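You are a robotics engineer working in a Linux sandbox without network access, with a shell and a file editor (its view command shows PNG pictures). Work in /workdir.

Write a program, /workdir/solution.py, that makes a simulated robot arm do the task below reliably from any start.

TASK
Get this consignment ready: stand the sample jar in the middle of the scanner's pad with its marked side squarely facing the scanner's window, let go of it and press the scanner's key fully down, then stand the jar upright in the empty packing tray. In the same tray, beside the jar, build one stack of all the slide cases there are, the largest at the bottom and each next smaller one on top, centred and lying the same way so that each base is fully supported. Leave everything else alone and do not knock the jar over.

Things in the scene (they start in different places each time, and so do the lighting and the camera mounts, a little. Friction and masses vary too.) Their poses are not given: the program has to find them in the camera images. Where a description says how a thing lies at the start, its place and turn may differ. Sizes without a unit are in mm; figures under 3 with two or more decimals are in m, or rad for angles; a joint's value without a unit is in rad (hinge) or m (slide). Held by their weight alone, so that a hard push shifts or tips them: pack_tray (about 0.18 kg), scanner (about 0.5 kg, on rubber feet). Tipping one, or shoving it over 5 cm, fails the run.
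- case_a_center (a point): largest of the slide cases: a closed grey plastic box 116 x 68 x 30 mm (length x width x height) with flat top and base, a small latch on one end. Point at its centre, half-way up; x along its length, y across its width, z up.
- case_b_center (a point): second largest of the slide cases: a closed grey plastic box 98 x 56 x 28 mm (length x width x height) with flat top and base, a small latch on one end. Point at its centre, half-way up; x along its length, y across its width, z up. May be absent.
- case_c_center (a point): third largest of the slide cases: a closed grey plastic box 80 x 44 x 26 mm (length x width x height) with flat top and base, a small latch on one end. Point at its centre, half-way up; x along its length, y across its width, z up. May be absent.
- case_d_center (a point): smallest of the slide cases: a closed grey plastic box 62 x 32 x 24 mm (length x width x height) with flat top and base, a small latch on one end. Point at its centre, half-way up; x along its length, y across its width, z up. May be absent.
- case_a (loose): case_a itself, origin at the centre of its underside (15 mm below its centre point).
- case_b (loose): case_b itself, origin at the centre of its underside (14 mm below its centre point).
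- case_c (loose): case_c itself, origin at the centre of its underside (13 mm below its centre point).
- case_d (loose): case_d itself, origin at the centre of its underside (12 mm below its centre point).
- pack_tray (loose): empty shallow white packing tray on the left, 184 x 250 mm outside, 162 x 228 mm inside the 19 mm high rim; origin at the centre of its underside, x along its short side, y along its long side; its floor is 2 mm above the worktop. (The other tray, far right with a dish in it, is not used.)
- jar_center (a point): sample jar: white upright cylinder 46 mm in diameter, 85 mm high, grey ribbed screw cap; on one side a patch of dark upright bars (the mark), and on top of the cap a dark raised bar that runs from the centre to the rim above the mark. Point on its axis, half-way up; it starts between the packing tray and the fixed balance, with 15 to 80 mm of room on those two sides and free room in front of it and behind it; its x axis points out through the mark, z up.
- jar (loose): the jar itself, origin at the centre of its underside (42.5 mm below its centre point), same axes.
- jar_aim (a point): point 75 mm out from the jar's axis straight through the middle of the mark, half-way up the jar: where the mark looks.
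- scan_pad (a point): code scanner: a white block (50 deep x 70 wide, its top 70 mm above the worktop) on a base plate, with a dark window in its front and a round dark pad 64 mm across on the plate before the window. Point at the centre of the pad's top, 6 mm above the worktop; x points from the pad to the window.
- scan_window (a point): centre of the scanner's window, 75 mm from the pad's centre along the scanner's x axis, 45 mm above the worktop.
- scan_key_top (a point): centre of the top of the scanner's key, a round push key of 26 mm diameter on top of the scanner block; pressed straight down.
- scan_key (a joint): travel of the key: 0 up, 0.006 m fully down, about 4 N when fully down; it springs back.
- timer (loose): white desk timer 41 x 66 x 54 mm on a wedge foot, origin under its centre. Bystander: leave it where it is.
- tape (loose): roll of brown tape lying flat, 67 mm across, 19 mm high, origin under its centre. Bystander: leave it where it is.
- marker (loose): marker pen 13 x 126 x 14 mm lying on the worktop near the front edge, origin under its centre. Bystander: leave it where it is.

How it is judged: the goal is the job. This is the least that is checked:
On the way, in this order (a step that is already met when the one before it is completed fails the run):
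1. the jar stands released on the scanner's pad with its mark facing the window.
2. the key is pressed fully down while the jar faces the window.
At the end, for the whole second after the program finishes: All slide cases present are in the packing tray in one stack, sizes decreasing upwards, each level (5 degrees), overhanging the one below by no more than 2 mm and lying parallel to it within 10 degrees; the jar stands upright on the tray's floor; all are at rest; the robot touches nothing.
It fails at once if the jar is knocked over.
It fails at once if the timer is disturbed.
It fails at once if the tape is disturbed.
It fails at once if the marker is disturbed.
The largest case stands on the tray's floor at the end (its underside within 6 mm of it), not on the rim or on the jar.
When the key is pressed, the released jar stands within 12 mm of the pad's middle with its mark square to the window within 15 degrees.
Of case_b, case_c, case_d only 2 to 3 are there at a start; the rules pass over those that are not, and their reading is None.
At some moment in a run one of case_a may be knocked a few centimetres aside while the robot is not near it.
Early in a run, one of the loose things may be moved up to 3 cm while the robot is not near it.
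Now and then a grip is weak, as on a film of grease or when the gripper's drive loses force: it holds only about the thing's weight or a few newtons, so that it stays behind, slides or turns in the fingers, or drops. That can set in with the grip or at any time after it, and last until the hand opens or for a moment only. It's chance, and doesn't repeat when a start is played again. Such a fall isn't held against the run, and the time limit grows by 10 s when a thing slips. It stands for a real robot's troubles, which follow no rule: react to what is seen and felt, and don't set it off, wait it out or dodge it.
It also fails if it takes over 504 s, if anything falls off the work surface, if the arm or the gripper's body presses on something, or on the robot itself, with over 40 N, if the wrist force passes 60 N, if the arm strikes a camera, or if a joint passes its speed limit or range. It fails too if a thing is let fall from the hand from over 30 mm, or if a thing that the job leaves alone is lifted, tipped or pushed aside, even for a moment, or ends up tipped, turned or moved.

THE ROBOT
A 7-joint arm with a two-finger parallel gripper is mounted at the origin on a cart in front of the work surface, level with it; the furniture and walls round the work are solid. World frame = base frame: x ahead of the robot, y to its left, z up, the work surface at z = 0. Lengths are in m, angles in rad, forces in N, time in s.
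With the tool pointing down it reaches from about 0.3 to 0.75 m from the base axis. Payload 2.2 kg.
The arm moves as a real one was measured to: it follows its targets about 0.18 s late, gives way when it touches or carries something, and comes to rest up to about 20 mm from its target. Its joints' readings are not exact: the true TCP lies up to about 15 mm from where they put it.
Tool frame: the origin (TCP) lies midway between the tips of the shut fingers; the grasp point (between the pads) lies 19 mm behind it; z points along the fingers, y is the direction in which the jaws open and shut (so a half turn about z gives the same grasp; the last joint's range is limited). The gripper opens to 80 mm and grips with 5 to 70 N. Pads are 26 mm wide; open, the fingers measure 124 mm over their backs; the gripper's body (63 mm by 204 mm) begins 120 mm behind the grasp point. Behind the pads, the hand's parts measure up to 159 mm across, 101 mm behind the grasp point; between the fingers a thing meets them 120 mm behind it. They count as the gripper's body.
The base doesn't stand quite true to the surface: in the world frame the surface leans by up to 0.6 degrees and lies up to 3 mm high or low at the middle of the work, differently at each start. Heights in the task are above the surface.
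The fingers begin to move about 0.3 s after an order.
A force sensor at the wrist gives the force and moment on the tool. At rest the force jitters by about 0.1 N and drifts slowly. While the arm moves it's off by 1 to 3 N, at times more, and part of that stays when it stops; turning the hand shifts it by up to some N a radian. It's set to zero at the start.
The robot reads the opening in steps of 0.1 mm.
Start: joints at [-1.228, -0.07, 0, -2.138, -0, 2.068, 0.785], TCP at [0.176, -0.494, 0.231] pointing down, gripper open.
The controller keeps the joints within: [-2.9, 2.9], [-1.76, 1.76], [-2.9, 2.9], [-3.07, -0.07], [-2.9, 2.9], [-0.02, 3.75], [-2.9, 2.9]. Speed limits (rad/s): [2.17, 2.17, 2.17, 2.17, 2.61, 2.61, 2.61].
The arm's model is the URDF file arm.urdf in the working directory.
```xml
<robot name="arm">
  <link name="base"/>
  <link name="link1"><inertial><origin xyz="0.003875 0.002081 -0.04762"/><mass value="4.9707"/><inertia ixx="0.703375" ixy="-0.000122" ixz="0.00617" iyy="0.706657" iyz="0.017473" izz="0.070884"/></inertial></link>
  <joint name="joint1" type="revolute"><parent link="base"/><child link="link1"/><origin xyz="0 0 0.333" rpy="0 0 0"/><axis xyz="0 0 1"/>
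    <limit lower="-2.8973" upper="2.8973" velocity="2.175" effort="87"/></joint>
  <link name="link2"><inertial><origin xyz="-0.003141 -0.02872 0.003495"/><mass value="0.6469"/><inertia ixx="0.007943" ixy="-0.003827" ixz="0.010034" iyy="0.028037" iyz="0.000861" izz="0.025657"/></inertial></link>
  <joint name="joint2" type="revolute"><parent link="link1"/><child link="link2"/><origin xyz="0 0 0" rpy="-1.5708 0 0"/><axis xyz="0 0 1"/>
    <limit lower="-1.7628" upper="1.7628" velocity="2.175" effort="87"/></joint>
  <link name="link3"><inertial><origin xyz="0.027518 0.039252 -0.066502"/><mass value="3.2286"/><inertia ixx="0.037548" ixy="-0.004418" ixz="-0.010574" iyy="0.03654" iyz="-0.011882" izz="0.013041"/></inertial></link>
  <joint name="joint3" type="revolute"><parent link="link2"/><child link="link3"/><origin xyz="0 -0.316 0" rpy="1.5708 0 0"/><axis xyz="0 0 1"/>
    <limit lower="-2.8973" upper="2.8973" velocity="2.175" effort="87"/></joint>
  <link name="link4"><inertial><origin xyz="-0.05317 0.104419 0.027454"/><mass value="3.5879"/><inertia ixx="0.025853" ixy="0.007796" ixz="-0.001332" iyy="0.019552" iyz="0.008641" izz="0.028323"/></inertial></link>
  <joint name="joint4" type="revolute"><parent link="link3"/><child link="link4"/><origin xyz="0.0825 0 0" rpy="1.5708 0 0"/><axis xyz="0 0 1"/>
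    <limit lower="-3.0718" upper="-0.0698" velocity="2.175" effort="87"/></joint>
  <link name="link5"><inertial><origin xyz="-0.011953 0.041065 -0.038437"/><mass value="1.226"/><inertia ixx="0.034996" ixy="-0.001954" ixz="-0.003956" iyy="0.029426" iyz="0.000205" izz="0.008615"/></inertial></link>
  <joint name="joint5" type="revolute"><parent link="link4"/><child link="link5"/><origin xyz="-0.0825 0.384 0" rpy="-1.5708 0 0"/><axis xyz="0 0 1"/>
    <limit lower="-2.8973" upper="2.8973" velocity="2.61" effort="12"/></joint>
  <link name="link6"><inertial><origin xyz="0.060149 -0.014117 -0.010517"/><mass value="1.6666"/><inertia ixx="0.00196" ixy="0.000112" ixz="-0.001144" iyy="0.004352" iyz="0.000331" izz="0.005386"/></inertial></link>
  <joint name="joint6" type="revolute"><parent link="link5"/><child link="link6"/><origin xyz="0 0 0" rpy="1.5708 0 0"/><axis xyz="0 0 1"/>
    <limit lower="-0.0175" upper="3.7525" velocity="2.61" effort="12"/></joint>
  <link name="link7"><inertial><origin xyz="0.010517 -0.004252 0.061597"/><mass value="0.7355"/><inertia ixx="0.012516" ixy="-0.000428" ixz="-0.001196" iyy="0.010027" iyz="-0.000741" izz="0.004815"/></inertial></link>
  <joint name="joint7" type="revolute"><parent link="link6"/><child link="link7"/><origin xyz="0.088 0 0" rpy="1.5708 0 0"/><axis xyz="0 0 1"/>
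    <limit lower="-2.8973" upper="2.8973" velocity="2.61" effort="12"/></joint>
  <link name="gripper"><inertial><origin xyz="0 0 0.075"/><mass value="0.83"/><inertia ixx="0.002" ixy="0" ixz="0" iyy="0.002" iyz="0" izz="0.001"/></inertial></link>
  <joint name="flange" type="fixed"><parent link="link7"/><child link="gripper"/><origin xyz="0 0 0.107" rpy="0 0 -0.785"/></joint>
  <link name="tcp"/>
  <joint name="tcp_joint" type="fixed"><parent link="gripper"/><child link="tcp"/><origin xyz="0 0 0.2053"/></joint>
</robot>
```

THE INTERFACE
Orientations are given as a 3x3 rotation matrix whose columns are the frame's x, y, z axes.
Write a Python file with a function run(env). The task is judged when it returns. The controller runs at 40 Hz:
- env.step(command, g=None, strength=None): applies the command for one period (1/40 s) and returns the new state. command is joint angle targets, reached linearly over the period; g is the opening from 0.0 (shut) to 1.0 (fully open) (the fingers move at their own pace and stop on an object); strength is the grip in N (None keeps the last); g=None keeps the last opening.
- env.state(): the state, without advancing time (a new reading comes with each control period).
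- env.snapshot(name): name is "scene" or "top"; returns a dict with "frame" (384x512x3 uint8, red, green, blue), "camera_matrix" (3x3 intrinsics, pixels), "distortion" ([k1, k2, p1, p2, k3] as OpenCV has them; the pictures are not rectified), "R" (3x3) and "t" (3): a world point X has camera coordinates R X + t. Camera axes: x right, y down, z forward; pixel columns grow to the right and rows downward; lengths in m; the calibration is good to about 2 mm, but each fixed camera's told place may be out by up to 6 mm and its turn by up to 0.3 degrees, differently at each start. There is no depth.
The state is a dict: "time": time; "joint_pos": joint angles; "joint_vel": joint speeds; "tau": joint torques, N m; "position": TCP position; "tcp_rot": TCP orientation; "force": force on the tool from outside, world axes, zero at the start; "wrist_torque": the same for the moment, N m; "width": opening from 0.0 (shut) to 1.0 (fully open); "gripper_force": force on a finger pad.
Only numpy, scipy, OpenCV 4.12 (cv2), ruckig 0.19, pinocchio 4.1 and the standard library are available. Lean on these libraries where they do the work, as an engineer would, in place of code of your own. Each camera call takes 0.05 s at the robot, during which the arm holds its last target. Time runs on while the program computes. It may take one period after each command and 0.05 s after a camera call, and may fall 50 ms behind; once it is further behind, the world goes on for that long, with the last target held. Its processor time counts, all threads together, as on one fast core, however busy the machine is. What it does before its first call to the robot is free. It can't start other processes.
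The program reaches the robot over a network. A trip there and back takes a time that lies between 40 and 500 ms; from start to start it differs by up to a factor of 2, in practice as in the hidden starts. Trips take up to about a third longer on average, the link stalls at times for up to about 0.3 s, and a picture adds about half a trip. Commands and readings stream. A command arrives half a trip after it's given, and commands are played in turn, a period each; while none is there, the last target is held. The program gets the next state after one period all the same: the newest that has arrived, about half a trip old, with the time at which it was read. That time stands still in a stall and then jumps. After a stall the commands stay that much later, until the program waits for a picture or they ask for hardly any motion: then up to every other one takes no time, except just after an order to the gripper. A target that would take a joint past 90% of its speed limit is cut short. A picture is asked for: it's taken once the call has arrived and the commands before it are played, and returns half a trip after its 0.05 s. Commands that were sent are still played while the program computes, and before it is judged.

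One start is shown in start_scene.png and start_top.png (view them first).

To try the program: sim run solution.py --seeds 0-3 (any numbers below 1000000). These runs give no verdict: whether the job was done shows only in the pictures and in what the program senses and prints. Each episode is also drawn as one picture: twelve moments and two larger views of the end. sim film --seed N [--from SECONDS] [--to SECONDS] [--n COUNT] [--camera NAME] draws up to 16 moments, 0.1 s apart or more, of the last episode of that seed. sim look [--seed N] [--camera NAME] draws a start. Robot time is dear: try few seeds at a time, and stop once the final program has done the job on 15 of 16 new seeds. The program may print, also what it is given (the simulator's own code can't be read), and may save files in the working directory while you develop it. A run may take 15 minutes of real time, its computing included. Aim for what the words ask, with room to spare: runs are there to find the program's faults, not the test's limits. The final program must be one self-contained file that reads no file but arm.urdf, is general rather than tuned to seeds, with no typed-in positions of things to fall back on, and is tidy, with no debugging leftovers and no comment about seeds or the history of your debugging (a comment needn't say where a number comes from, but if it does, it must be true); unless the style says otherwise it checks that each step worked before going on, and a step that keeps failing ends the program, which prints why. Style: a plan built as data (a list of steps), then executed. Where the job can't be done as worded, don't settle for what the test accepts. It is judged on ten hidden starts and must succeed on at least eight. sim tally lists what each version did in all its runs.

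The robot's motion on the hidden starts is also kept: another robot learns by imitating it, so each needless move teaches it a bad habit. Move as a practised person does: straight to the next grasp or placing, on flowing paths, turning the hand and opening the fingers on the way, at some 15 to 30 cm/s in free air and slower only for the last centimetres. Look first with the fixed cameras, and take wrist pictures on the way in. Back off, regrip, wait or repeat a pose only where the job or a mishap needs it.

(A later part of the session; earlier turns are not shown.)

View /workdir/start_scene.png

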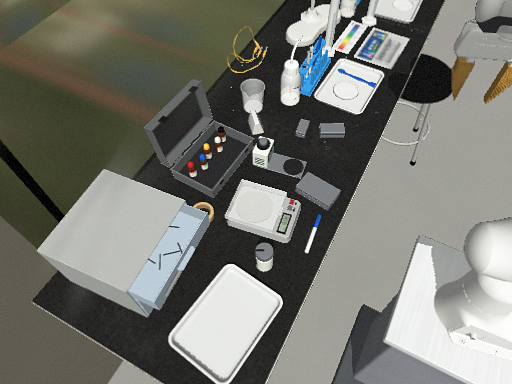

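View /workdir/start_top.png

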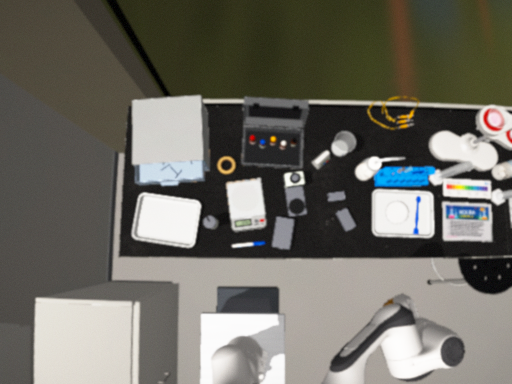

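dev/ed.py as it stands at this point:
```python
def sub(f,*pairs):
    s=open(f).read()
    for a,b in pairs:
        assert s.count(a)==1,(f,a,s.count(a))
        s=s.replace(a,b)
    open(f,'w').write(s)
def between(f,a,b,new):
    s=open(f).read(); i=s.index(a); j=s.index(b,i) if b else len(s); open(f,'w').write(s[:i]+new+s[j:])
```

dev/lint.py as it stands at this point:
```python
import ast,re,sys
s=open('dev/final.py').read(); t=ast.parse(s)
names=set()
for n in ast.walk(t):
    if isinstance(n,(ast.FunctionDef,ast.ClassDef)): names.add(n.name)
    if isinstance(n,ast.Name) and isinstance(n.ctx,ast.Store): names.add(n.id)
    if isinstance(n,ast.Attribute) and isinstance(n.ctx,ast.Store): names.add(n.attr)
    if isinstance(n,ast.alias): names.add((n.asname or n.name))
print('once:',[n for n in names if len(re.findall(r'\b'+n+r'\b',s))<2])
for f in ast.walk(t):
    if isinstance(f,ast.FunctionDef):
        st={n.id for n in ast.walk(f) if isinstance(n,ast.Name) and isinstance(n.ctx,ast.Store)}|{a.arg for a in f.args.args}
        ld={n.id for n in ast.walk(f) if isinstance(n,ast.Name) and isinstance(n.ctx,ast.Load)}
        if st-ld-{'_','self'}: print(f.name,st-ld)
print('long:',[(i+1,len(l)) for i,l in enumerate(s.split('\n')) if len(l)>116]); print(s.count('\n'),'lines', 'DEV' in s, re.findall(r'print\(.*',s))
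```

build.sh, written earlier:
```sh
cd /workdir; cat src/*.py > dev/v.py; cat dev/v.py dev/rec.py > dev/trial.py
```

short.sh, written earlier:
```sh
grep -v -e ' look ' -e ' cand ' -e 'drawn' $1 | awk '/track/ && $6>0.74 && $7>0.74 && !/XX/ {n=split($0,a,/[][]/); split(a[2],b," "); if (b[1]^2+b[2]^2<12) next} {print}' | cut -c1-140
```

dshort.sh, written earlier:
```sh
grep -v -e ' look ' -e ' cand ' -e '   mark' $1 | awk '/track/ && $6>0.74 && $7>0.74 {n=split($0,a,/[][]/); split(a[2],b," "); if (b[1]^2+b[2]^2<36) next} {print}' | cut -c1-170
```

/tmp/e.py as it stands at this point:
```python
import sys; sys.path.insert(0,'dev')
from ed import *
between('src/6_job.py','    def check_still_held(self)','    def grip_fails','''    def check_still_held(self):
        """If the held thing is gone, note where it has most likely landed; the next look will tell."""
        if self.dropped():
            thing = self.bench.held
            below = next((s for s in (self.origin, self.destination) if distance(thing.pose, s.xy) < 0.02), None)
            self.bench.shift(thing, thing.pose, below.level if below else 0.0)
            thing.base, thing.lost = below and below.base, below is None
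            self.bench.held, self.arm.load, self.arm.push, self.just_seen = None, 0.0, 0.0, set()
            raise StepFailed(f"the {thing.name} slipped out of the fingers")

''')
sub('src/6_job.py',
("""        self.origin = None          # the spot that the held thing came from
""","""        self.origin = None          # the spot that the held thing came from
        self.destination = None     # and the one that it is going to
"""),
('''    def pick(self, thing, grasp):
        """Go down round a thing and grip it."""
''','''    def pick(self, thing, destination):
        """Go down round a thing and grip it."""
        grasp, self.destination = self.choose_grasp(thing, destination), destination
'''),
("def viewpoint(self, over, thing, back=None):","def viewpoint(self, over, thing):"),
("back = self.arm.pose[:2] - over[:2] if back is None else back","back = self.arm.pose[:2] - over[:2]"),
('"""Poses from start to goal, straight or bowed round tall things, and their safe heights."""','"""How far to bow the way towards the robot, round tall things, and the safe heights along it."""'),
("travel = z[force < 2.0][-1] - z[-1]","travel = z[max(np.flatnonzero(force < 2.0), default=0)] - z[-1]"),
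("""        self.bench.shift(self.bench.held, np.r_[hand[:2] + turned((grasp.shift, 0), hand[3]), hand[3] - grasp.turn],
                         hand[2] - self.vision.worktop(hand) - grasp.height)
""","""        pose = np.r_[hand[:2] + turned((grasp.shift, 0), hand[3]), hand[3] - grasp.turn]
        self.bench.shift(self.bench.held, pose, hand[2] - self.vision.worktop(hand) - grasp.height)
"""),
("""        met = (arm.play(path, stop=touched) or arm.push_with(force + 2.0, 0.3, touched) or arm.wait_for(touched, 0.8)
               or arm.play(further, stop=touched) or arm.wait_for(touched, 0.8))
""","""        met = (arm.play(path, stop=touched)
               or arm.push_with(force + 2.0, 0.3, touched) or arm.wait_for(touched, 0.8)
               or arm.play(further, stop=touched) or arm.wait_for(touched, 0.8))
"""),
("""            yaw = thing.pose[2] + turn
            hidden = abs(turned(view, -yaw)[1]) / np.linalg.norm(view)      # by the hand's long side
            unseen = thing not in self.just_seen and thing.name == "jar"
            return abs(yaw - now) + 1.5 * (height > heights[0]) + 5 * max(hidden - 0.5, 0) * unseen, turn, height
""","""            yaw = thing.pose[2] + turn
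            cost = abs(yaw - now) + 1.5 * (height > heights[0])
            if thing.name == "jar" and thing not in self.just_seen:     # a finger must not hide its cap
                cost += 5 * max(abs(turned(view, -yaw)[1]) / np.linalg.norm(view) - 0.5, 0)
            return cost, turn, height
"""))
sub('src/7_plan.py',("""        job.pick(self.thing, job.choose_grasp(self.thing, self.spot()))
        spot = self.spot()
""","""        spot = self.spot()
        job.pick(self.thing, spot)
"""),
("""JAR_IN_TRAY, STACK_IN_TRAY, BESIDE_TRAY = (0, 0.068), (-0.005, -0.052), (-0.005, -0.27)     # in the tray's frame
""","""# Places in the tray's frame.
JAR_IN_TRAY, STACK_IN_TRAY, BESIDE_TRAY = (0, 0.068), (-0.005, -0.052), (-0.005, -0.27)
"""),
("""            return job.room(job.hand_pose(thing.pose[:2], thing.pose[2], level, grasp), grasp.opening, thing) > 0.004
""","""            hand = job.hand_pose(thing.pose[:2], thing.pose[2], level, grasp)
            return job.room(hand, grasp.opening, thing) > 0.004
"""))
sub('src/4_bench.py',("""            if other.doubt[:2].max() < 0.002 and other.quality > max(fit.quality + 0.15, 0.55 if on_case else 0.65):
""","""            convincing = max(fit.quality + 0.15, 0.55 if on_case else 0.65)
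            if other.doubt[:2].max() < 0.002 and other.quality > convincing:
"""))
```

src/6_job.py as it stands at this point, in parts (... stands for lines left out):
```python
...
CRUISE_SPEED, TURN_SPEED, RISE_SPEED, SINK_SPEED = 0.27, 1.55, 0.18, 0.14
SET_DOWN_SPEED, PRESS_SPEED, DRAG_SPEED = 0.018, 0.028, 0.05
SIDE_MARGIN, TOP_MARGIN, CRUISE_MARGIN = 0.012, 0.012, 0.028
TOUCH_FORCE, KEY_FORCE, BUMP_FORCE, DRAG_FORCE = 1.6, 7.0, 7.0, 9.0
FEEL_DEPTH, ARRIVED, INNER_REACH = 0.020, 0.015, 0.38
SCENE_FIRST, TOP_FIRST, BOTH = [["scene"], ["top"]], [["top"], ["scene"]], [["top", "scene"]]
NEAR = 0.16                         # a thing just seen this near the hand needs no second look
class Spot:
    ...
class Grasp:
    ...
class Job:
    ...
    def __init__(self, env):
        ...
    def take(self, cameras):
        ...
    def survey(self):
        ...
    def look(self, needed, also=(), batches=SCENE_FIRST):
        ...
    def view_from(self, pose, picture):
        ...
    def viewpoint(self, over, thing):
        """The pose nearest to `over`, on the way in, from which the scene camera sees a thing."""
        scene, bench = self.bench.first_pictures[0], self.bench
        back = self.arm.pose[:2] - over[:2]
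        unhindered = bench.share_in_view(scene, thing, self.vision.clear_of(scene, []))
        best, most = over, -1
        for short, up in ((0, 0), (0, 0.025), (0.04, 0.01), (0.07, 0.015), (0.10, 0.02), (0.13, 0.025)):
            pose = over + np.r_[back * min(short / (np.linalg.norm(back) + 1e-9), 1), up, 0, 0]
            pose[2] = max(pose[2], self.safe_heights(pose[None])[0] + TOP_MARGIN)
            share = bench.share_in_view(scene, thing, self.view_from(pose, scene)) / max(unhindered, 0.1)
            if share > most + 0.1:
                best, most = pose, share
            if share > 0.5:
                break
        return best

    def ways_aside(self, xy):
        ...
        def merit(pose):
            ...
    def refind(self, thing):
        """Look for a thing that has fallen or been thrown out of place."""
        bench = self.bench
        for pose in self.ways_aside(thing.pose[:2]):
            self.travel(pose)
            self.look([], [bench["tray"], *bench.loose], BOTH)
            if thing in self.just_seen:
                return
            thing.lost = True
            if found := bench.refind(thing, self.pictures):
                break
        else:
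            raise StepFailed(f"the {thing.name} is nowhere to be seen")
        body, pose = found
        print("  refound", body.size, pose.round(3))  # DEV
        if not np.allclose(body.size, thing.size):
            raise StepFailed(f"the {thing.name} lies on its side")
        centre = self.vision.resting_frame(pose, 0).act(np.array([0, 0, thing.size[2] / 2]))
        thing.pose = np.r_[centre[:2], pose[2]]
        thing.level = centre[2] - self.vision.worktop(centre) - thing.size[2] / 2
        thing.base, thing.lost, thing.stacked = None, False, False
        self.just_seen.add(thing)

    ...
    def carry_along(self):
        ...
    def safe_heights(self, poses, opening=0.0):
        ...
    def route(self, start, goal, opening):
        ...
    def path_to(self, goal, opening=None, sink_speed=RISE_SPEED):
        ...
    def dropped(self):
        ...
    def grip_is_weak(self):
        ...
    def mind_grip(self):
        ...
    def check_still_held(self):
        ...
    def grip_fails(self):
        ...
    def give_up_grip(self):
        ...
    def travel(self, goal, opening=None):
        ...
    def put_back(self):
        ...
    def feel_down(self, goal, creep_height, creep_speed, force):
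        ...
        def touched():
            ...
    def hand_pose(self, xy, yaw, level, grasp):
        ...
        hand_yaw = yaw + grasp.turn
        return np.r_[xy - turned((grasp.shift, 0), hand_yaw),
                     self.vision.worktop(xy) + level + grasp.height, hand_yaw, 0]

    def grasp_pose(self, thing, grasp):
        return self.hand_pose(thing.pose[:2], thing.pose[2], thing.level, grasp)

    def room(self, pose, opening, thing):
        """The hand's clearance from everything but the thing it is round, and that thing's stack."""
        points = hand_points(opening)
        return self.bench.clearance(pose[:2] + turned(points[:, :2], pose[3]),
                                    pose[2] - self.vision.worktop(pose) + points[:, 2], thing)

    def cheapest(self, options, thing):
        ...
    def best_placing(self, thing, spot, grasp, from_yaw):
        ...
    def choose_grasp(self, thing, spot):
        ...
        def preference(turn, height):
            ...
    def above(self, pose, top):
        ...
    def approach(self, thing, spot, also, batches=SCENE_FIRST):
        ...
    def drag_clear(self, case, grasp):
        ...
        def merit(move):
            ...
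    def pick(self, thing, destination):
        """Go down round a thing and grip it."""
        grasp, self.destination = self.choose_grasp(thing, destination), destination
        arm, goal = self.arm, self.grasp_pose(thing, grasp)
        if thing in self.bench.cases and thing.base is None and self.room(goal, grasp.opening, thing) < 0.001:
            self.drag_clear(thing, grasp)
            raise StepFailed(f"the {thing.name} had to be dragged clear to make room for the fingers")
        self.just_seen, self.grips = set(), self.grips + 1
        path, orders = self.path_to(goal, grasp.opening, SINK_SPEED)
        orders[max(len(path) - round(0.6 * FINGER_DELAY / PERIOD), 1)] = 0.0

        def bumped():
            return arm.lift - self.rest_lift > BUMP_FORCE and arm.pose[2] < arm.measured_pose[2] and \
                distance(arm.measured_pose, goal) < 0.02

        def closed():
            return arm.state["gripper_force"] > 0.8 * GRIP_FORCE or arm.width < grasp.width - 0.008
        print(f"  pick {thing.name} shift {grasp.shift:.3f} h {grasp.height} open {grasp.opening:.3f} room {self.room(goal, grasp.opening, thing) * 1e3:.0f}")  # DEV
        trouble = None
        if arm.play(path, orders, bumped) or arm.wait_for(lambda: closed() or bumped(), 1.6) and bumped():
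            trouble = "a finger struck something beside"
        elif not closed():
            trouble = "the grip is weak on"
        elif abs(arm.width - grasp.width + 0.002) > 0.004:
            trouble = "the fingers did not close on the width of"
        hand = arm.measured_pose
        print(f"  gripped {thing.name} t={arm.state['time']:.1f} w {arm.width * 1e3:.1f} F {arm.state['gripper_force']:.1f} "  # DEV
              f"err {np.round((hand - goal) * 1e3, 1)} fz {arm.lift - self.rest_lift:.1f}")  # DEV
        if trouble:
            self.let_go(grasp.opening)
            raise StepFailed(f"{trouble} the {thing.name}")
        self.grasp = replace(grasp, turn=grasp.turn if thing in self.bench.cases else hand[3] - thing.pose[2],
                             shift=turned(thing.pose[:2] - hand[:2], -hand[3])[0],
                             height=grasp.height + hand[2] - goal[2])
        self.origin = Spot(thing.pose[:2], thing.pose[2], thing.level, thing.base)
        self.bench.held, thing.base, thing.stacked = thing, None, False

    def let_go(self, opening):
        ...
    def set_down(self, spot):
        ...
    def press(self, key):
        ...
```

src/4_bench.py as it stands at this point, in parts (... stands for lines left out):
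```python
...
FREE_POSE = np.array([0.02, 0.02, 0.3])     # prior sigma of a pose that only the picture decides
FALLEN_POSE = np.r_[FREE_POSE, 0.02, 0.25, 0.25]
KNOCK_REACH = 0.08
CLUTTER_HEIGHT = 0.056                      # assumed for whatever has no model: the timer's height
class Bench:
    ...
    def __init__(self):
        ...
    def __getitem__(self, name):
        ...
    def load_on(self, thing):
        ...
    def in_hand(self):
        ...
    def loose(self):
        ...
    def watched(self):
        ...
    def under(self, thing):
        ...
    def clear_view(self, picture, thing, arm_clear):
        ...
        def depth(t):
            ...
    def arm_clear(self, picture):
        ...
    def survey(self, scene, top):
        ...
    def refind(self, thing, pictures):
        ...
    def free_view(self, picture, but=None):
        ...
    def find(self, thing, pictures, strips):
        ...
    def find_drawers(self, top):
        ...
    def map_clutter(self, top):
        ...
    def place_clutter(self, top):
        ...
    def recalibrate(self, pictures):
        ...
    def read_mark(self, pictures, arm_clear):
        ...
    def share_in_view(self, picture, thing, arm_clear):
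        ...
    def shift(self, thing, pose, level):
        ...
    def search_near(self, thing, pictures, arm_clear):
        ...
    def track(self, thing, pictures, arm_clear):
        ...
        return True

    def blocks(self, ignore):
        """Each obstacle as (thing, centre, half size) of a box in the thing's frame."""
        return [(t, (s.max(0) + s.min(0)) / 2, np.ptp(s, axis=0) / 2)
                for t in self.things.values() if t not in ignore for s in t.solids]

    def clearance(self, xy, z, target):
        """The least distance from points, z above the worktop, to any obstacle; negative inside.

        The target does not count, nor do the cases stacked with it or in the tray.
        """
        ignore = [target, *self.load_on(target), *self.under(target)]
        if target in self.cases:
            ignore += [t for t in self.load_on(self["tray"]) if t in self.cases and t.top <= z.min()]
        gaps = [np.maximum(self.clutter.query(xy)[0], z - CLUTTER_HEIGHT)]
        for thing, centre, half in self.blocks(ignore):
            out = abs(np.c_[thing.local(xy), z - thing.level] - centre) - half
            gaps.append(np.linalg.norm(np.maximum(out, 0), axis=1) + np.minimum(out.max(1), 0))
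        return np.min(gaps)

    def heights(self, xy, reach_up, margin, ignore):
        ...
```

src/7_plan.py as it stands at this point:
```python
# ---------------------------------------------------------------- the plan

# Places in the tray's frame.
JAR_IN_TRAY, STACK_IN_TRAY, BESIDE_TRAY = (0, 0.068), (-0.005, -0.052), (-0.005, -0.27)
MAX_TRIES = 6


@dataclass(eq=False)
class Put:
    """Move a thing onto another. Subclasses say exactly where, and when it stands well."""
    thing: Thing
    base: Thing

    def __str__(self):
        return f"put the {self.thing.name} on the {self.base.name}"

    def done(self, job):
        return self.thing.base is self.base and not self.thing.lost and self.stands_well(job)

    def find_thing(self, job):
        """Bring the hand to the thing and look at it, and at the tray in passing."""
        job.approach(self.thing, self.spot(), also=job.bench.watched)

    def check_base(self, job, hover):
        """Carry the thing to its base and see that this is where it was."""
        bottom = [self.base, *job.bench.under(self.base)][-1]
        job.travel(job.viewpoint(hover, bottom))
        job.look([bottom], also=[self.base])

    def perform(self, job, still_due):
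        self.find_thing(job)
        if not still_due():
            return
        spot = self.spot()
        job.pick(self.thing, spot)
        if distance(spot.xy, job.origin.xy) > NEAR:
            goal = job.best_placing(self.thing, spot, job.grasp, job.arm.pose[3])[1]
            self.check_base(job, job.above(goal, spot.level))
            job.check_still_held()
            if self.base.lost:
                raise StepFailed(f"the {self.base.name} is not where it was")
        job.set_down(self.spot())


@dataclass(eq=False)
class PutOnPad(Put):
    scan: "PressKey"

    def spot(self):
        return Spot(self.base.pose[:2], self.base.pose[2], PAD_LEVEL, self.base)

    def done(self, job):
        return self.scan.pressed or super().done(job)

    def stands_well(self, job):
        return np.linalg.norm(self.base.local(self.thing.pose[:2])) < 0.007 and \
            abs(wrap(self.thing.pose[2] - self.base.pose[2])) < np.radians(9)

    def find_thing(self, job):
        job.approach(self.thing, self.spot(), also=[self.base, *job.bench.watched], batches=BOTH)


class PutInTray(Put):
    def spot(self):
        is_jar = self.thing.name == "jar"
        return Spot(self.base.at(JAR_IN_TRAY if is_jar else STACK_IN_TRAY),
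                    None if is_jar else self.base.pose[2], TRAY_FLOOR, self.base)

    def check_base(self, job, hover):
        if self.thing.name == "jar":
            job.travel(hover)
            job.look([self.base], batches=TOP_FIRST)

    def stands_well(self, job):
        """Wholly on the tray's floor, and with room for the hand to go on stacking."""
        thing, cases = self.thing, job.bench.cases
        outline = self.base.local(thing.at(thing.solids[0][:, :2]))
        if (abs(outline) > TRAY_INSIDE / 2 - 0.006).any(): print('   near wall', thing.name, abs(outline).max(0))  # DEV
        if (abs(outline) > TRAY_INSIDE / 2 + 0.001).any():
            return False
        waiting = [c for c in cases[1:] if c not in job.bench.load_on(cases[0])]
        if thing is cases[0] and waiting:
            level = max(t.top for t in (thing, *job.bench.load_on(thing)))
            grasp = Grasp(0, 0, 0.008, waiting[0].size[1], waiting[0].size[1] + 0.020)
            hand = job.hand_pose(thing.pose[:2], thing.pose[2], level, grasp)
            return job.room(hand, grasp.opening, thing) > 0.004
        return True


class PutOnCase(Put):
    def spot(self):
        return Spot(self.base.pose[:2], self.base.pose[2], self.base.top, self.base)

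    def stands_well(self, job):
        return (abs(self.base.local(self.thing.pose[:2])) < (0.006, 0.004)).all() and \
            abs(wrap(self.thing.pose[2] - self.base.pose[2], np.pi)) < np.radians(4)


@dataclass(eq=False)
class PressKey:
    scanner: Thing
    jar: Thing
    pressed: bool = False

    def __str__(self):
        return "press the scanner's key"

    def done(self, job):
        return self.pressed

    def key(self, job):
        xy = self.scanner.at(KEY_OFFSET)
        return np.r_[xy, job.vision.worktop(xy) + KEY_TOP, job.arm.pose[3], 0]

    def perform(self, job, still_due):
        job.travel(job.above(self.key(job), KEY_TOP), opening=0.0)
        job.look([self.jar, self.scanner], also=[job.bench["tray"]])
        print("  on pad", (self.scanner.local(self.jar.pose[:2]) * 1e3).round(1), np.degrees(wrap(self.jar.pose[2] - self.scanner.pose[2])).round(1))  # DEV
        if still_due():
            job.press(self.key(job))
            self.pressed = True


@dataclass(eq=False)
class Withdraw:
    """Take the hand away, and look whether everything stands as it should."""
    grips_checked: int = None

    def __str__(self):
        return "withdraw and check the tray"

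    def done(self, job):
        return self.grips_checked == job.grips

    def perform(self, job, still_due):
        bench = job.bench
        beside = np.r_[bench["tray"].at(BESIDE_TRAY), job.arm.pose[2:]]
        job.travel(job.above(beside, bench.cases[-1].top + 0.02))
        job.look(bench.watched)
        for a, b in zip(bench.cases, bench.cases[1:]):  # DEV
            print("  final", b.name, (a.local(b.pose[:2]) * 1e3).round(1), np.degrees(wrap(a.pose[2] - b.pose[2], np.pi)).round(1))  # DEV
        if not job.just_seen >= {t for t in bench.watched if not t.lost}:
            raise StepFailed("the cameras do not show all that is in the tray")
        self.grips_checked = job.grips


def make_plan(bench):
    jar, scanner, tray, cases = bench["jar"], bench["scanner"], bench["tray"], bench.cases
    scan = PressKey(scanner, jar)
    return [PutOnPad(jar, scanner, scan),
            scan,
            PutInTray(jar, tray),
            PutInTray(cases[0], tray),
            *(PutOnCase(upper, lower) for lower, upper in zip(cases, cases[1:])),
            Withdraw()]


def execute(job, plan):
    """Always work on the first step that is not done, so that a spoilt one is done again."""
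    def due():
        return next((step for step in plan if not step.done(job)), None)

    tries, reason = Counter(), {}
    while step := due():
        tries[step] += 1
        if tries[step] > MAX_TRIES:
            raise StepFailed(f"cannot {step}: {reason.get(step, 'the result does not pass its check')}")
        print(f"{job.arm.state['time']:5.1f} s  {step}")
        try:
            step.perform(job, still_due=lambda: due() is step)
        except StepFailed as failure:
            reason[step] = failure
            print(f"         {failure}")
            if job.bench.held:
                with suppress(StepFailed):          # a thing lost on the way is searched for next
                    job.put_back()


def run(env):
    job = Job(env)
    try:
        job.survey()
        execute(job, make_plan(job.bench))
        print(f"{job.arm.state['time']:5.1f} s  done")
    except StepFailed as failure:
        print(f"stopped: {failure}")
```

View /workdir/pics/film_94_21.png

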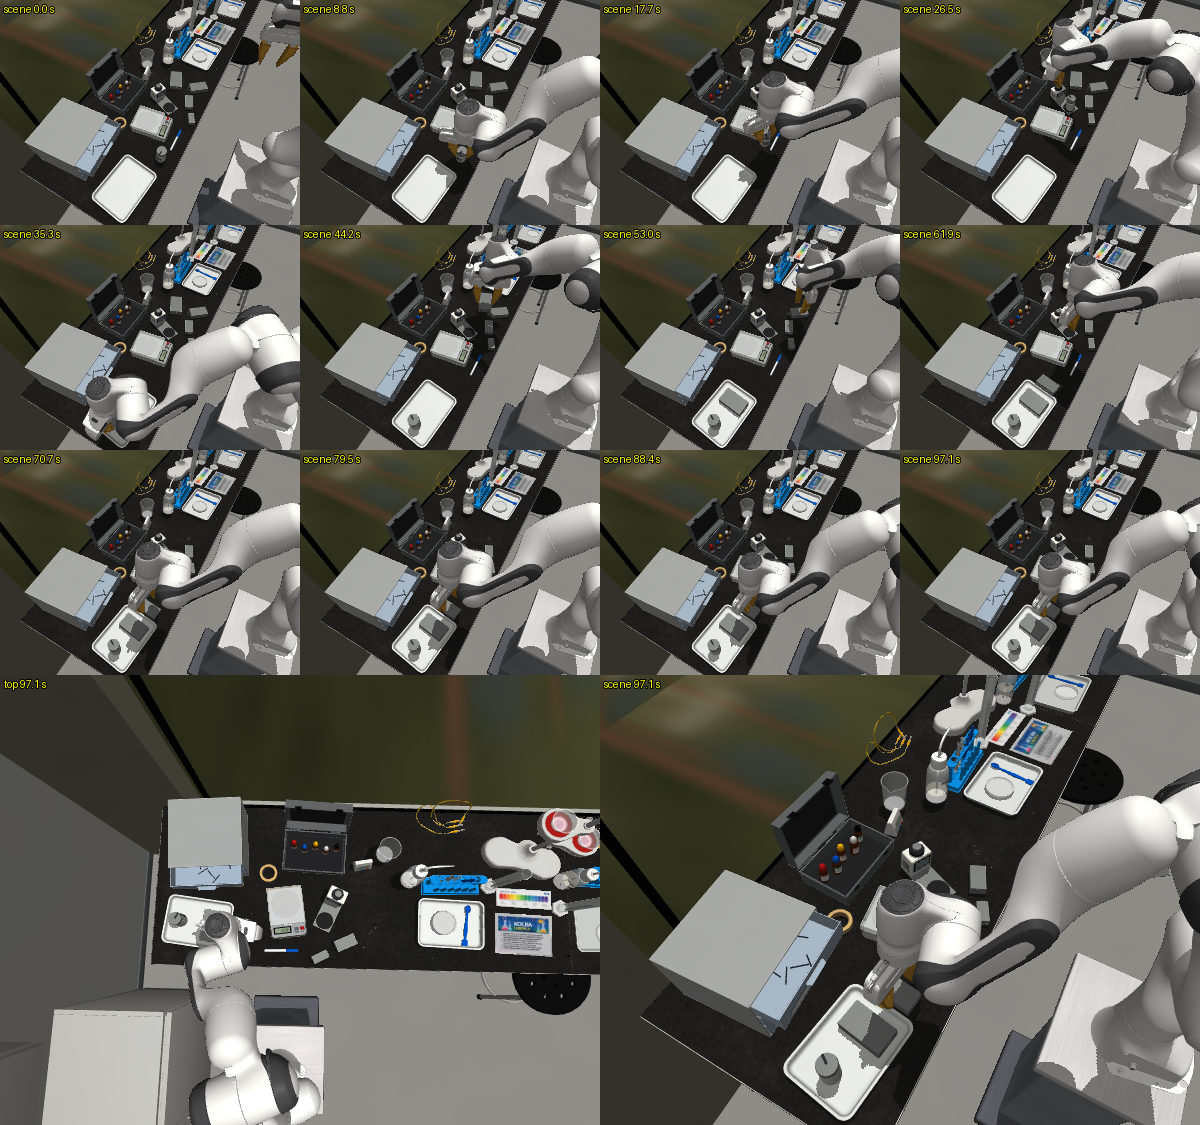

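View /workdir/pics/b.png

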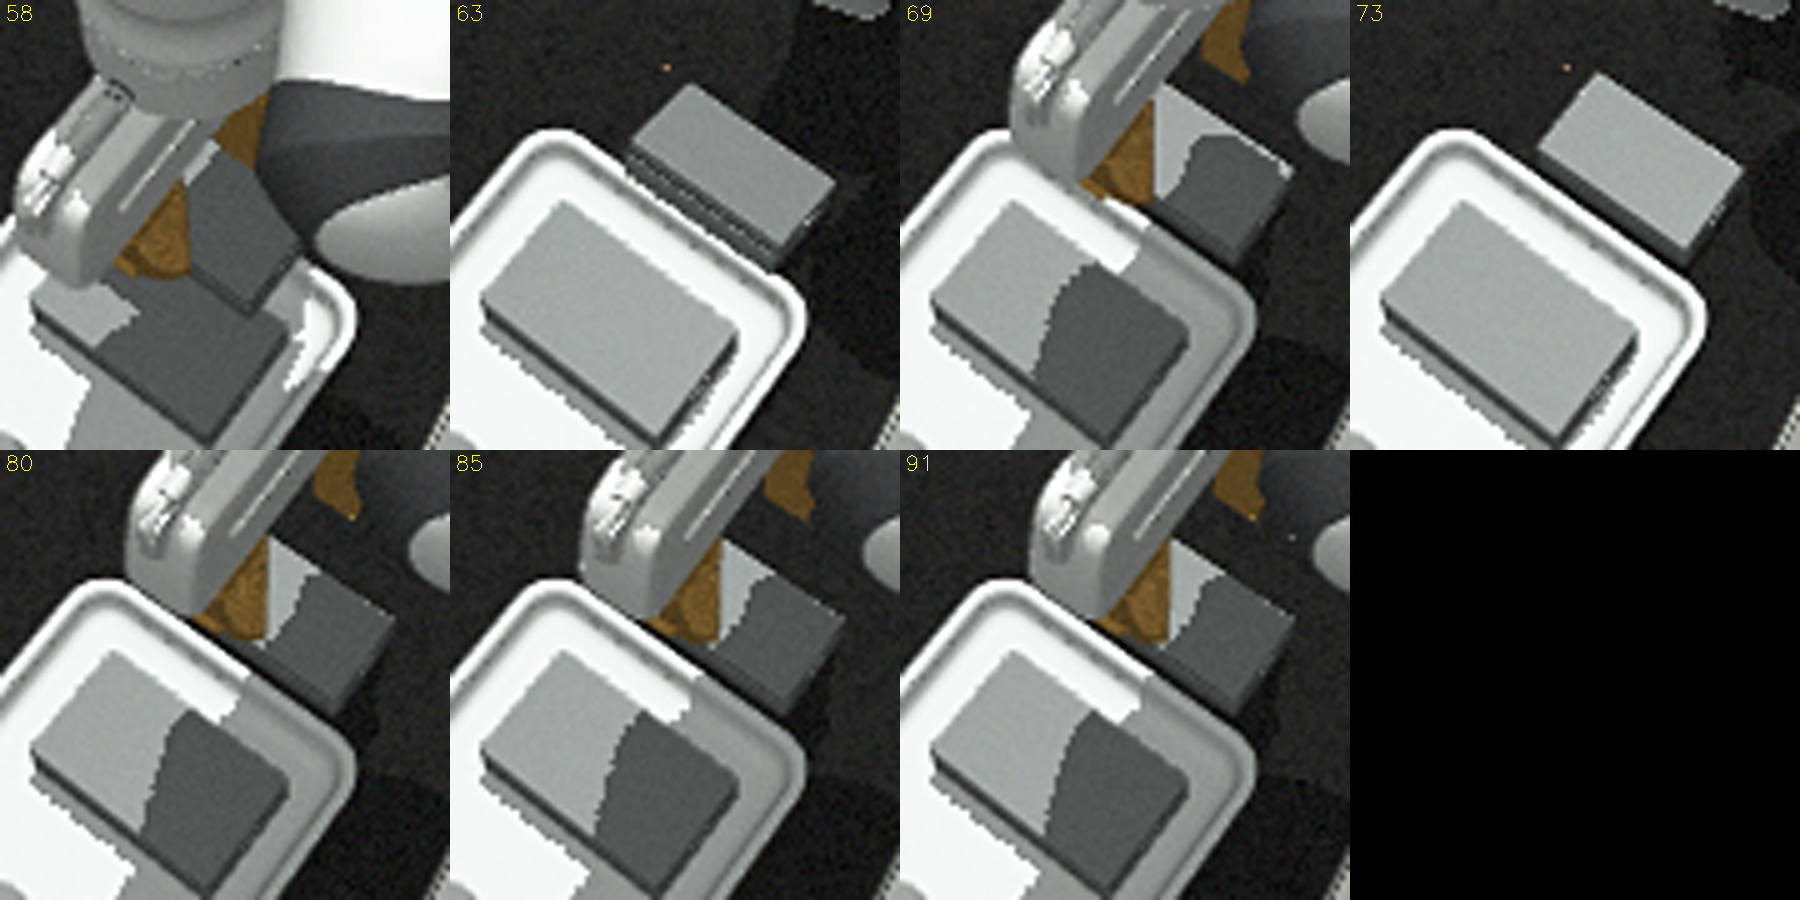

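```bash
cd /workdir; cat > /tmp/e.py <<'EOF'
import sys; sys.path.insert(0,'dev')
from ed import *
sub('src/6_job.py',
("""        bench = self.bench
        for pose in self.ways_aside""","""        bench = self.bench
        if thing.base is None:              # it may have slid off whatever it had fallen on
            bench.shift(thing, thing.pose, 0.0)
        for pose in self.ways_aside"""),
("""            trouble = "the fingers did not close on the width of"
""","""            trouble, thing.lost = "the fingers did not close on the width of", True
"""))
EOF
python3 /tmp/e.py; sh build.sh; sed -i 's/< 1.5:/< 0.9:/' dev/drop2.py; cat dev/trial.py dev/drop2.py > dev/droptrial.py; sim run dev/droptrial.py --seeds 21 > logs/d5.txt; sh dev/dshort.sh logs/d5.txt | tail -n +14
```

```text
      set jar t=28.5 err [-0.5 -1.7 -1.4 -1.2  3.6] ref -1.0 fz 0.9 room 20
     29.0 s  put the case_a on the tray
      pick case_a shift 0.000 h 0.008 open 0.080 room 24
      gripped case_a t=35.4 w 65.6 F 40.0 err [-0.7  1.1 -0.1 -0.2  3.1] fz 0.3
      set case_a t=39.3 err [-1.9 -2.1 -2.  -0.6  8.7] ref -1.0 fz 2.6 room 13
     39.9 s  put the case_b on the case_a
       track tray share 0.98 q 0.63 1.00 doubt 0.4 moved [ -6.5 -12.   -1.2]
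       track case_a share 1.00 q 0.04 0.90 doubt 0.7 moved [-25.5 -34.1   1.1]
       near wall case_a [0.08048862 0.11530247]
       near wall case_a [0.08048862 0.11530247]
     44.0 s  put the case_a on the tray
       near wall case_a [0.08053129 0.11541719]
      pick case_a shift 0.000 h 0.02 open 0.080 room 3
      gripped case_a t=49.6 w 65.0 F 39.9 err [ 0.7 -0.3  0.7 -0.2 -1.6] fz 0.8
      set case_a t=51.9 err [-1.6 -1.8 -0.  -0.3  6.8] ref -1.0 fz 7.6 room 20
     52.4 s  put the case_b on the case_a
      pick case_b shift 0.000 h 0.008 open 0.076 room 37
      gripped case_b t=58.4 w 53.5 F 40.6 err [0.3 0.8 0.5 0.5 0.3] fz 0.7
    FORCED DROP 53.3 62.1083 [0.503 0.215 0.085]
             the case_b slipped out of the fingers
     63.4 s  put the case_b on the case_a
       track case_b share 1.00 q 0.46 0.46 doubt 0.7 moved [-2.8 -6.7 -0.7]
      refound [0.098 0.056 0.028] [ 0.492  0.223 -0.142  0.022  0.787 -0.083]
     66.9 s  put the case_a on the tray
       track case_b share 0.03 q 0.00 0.00 doubt 20.0 moved [0. 0. 0.]
      pick case_a shift 0.000 h 0.008 open 0.080 room -12
      gripped case_a t=71.5 w 80.1 F 6.5 err [ 2.1 -1.  31.3 -2.4 -5. ] fz 11.9
             a finger struck something beside the case_a
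     72.0 s  put the case_a on the tray
       track case_a share 0.35 q 0.43 0.43 doubt 19.9 moved [ 3.5 -0.4  2.6]
       track case_a share 0.35 q 0.44 0.44 doubt 19.9 moved [ 3.  -0.3  2.2]
       track case_b share 0.11 q 0.58 0.58 doubt 1.9 moved [-2.5  1.9  3.7]
       track case_a share 0.73 q 0.29 0.81 doubt 0.5 moved [ 5.8 34.4  0.8]
       track case_b share 1.00 q 0.21 0.65 doubt 0.6 moved [25.  77.7 -0.1]
      pick case_a shift 0.023 h 0.008 open 0.080 room 0
      gripped case_a t=81.3 w 65.4 F 39.9 err [ 1.1  1.2  5.8 -1.8 -3.8] fz -0.1
      set case_a t=83.7 err [-0.6 -0.5 27.9  0.4  0. ] ref 1.7 fz 9.8 room -9
     84.2 s  put the case_a on the tray
       track case_a share 0.25 q 0.96 0.96 doubt 3.6 moved [6.8 8.8 6.8]
       track case_b share 0.28 q 0.10 0.10 doubt 7.4 moved [  3.4  -5.9 -10.2]
       track case_a share 0.25 q 0.94 0.94 doubt 1.2 moved [6.7 7.9 6.7]
       track case_b share 0.28 q 0.10 0.10 doubt 19.5 moved [-0.8 -4.1 -6.2]
      pick case_a shift 0.000 h 0.008 open 0.080 room -4
      gripped case_a t=88.1 w 80.1 F 6.8 err [ 0.5 -0.1 18.7  1.9  1.2] fz 14.1
             a finger struck something beside the case_a
     89.4 s  put the case_a on the tray
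       track case_a share 0.15 q 0.33 0.33 doubt 13.1 moved [-0.8 -4.4  3.3]
       track case_b share 0.31 q 0.02 0.02 doubt 17.1 moved [ 1.5  0.9 -0.2]
       track case_a share 0.15 q 0.40 0.40 doubt 9.0 moved [-1.1 -5.8  1.9]
       track case_b share 0.31 q 0.02 0.68 doubt 0.7 moved [ 50.2 -73.  -89.4]
       track case_a share 1.00 q 0.33 0.68 doubt 0.7 moved [  4.7 -34.5  -2.1]
       track case_b share 1.00 q 0.22 0.68 doubt 0.5 moved [-65.9   5.2 -84.9]
       near wall case_a [0.06910272 0.1122218 ]
      pick case_a shift 0.000 h 0.008 open 0.080 room -3
      gripped case_a t=97.6 w 79.9 F 7.5 err [ 2.3 -4.4 57.8 -0.5 -5. ] fz 15.8
             a finger struck something beside the case_a
       near wall case_a [0.06910272 0.1122218 ]
    stopped: cannot put the case_a on the tray: a finger struck something beside the case_a
    WEAK 4.58 s after grip at t=63.0, lasted 0.27, DROPPED, pos [0.506 0.216 0.087]
    GRIPS 6
    LOG run_50326_3101.pkl
seed 21 drawn, picture: /workdir/pics/film_95_21.png
1 run
```

```bash
cd /workdir; cat > /tmp/e.py <<'EOF'
import sys; sys.path.insert(0,'dev')
from ed import *
sub('src/6_job.py',
("def room(self, pose, opening, thing):","def room(self, pose, opening, thing, ignore=()):"),
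("+ points[:, 2], thing)\n\n    def cheapest","+ points[:, 2], thing, ignore)\n\n    def cheapest"))
sub('src/4_bench.py',("def clearance(self, xy, z, target):","def clearance(self, xy, z, target, ignore=()):"),
("ignore = [target, *self.load_on(target), *self.under(target)]","ignore = [*ignore, target, *self.load_on(target), *self.under(target)]"))
sub('src/7_plan.py',("job.room(hand, grasp.opening, thing) > 0.004","job.room(hand, grasp.opening, thing, ignore=waiting) > 0.004"),
("TRAY_INSIDE / 2 + 0.001","TRAY_INSIDE / 2 + 0.003"))
EOF
python3 /tmp/e.py; sh build.sh; cat dev/trial.py dev/drop2.py > dev/droptrial.py; sim run dev/droptrial.py --seeds 22 > logs/d6.txt; sh dev/dshort.sh logs/d6.txt | tail -n +14
```

```text
      set jar t=27.9 err [ 0.2 -1.4 -1.7 -0.9  1.1] ref -1.0 fz 2.9 room 26
     28.5 s  put the case_a on the tray
      pick case_a shift 0.000 h 0.02 open 0.080 room 9
      gripped case_a t=35.4 w 65.2 F 40.0 err [ 0.4  0.1  0.6  0.2 -1. ] fz 0.1
      set case_a t=40.4 err [-1.1 -1.6 -2.6 -0.8  3.5] ref -1.0 fz 2.3 room 20
     41.0 s  put the case_b on the case_a
      pick case_b shift 0.000 h 0.008 open 0.076 room 32
      gripped case_b t=46.4 w 53.5 F 40.0 err [ 0.5  0.3  1.7 -0.1  0.1] fz 0.3
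    FORCED DROP 53.3 49.6417 [0.485 0.242 0.084]
             the case_b slipped out of the fingers
     51.0 s  put the case_b on the case_a
       track case_b share 1.00 q 0.39 0.94 doubt 0.3 moved [  1.5 -95.4  -1.3]
      pick case_b shift 0.000 h 0.008 open 0.076 room 16
      gripped case_b t=57.4 w 53.5 F 40.0 err [ 1.  -0.4  1.  -0.9 -0.1] fz 0.4
      set case_b t=59.8 err [-0.8 -1.4  0.  -0.8  4.5] ref -1.0 fz 9.0 room 29
     60.2 s  put the case_c on the case_b
      pick case_c shift 0.000 h 0.008 open 0.064 room 56
      gripped case_c t=66.2 w 41.5 F 40.0 err [ 0.8  0.4  0.2  0.6 -0.6] fz -0.1
    FORCED DROP 41.2 70.025 [0.492 0.28  0.102]
             the case_c slipped out of the fingers
     71.3 s  withdraw and check the tray
      final case_b [-0.8 -1.4] 0.0
      final case_c [-2.4  1.1] -1.3
     73.9 s  done
    WEAK 4.08 s after grip at t=50.5, lasted 0.48, DROPPED, pos [0.489 0.245 0.087]
    WEAK 4.58 s after grip at t=70.8, lasted 0.46, DROPPED, pos [0.493 0.281 0.103]
    GRIPS 6
    LOG run_49549_2446.pkl
seed 22 drawn, picture: /workdir/pics/film_96_22.png
1 run
```

View /workdir/pics/film_96_22.png

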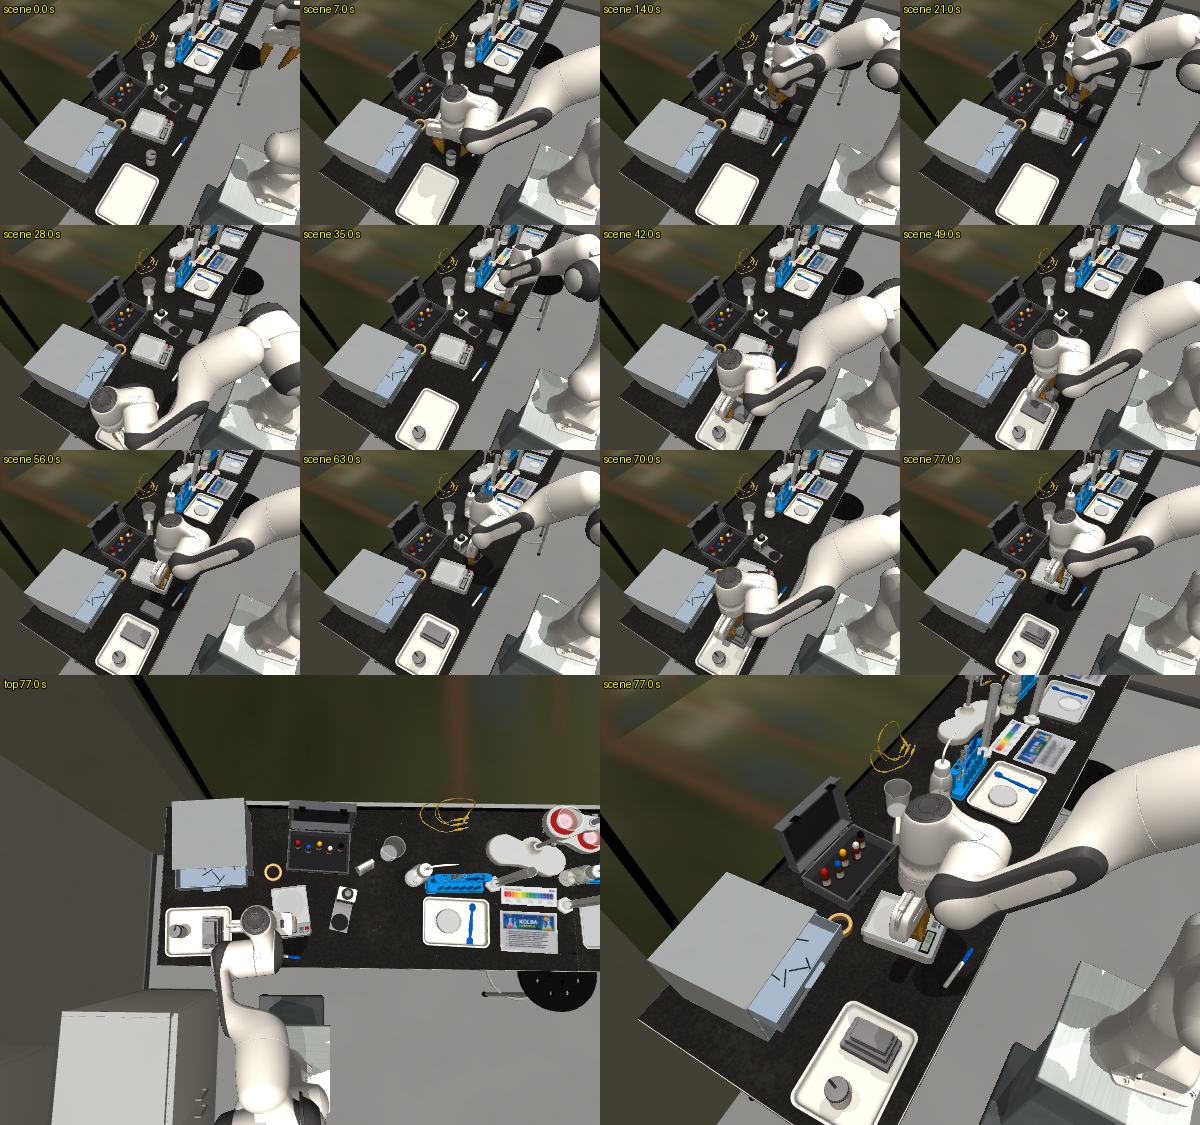

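```bash
cd /workdir; python3 dev/lint.py; cp dev/final.py solution.py; grep -n -i -e seed -e debug -e 'open(' -e pickle solution.py; sim run solution.py --seeds 200-203 | tee logs/f1.txt
```

```text
once: ['min_acceleration', '__getitem__', 'max_jerk', 'max_acceleration', 'minimum_duration', 'max_velocity', 'target_position']
stands_well {'job'}
stands_well {'job'}
done {'job'}
perform {'still_due'}
long: []
1645 lines False ['print(self):', 'print(f"{job.arm.state[\'time\']:5.1f} s  {step}")', 'print(f"         {failure}")', 'print(f"{job.arm.state[\'time\']:5.1f} s  done")', 'print(f"stopped: {failure}")']
seed 200: ran (74.79 s, 1.11 s of it while the program computed)
  peaks (forces smoothed over 0.04 s; joint_speed as a share of its limit): {'wrist_N': 12.16, 'joint_speed': 0.4}
  printed:
      0.9 s  put the jar on the scanner
     12.8 s  press the scanner's key
     16.9 s  put the jar on the tray
     26.1 s  put the case_a on the tray
     37.7 s  put the case_b on the case_a
     48.7 s  put the case_c on the case_b
     59.2 s  put the case_d on the case_c
     70.9 s  withdraw and check the tray
     73.3 s  done
seed 201: ran (63.97 s, 1.12 s of it while the program computed)
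  peaks (forces smoothed over 0.04 s; joint_speed as a share of its limit): {'wrist_N': 12.04, 'joint_speed': 0.38}
  printed:
      1.0 s  put the jar on the scanner
     13.3 s  press the scanner's key
     17.6 s  put the jar on the tray
     26.6 s  put the case_a on the tray
     36.3 s  put the case_c on the case_a
     48.0 s  put the case_d on the case_c
     60.1 s  withdraw and check the tray
     62.5 s  done
seed 202: ran (71.46 s, 1.2 s of it while the program computed)
  peaks (forces smoothed over 0.04 s; joint_speed as a share of its limit): {'wrist_N': 12.0, 'joint_speed': 0.4}
  printed:
      1.5 s  put the jar on the scanner
     15.3 s  press the scanner's key
     20.2 s  put the jar on the tray
     29.9 s  put the case_a on the tray
     42.0 s  put the case_b on the case_a
     53.7 s  put the case_d on the case_b
     67.1 s  withdraw and check the tray
     69.9 s  done
seed 203: ran (80.72 s, 1.11 s of it while the program computed)
  peaks (forces smoothed over 0.04 s; joint_speed as a share of its limit): {'wrist_N': 11.97, 'joint_speed': 0.38}
  printed:
      1.2 s  put the jar on the scanner
     14.0 s  press the scanner's key
     18.7 s  put the jar on the tray
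     28.5 s  put the case_a on the tray
     39.3 s  put the case_b on the case_a
     51.8 s  put the case_c on the case_b
     64.8 s  put the case_d on the case_c
     76.6 s  withdraw and check the tray
     79.2 s  done
seed 200 drawn, picture: /workdir/pics/film_100_200.png
seed 201 drawn, picture: /workdir/pics/film_100_201.png
seed 202 drawn, picture: /workdir/pics/film_100_202.png
seed 203 drawn, picture: /workdir/pics/film_100_203.png
4 run
```

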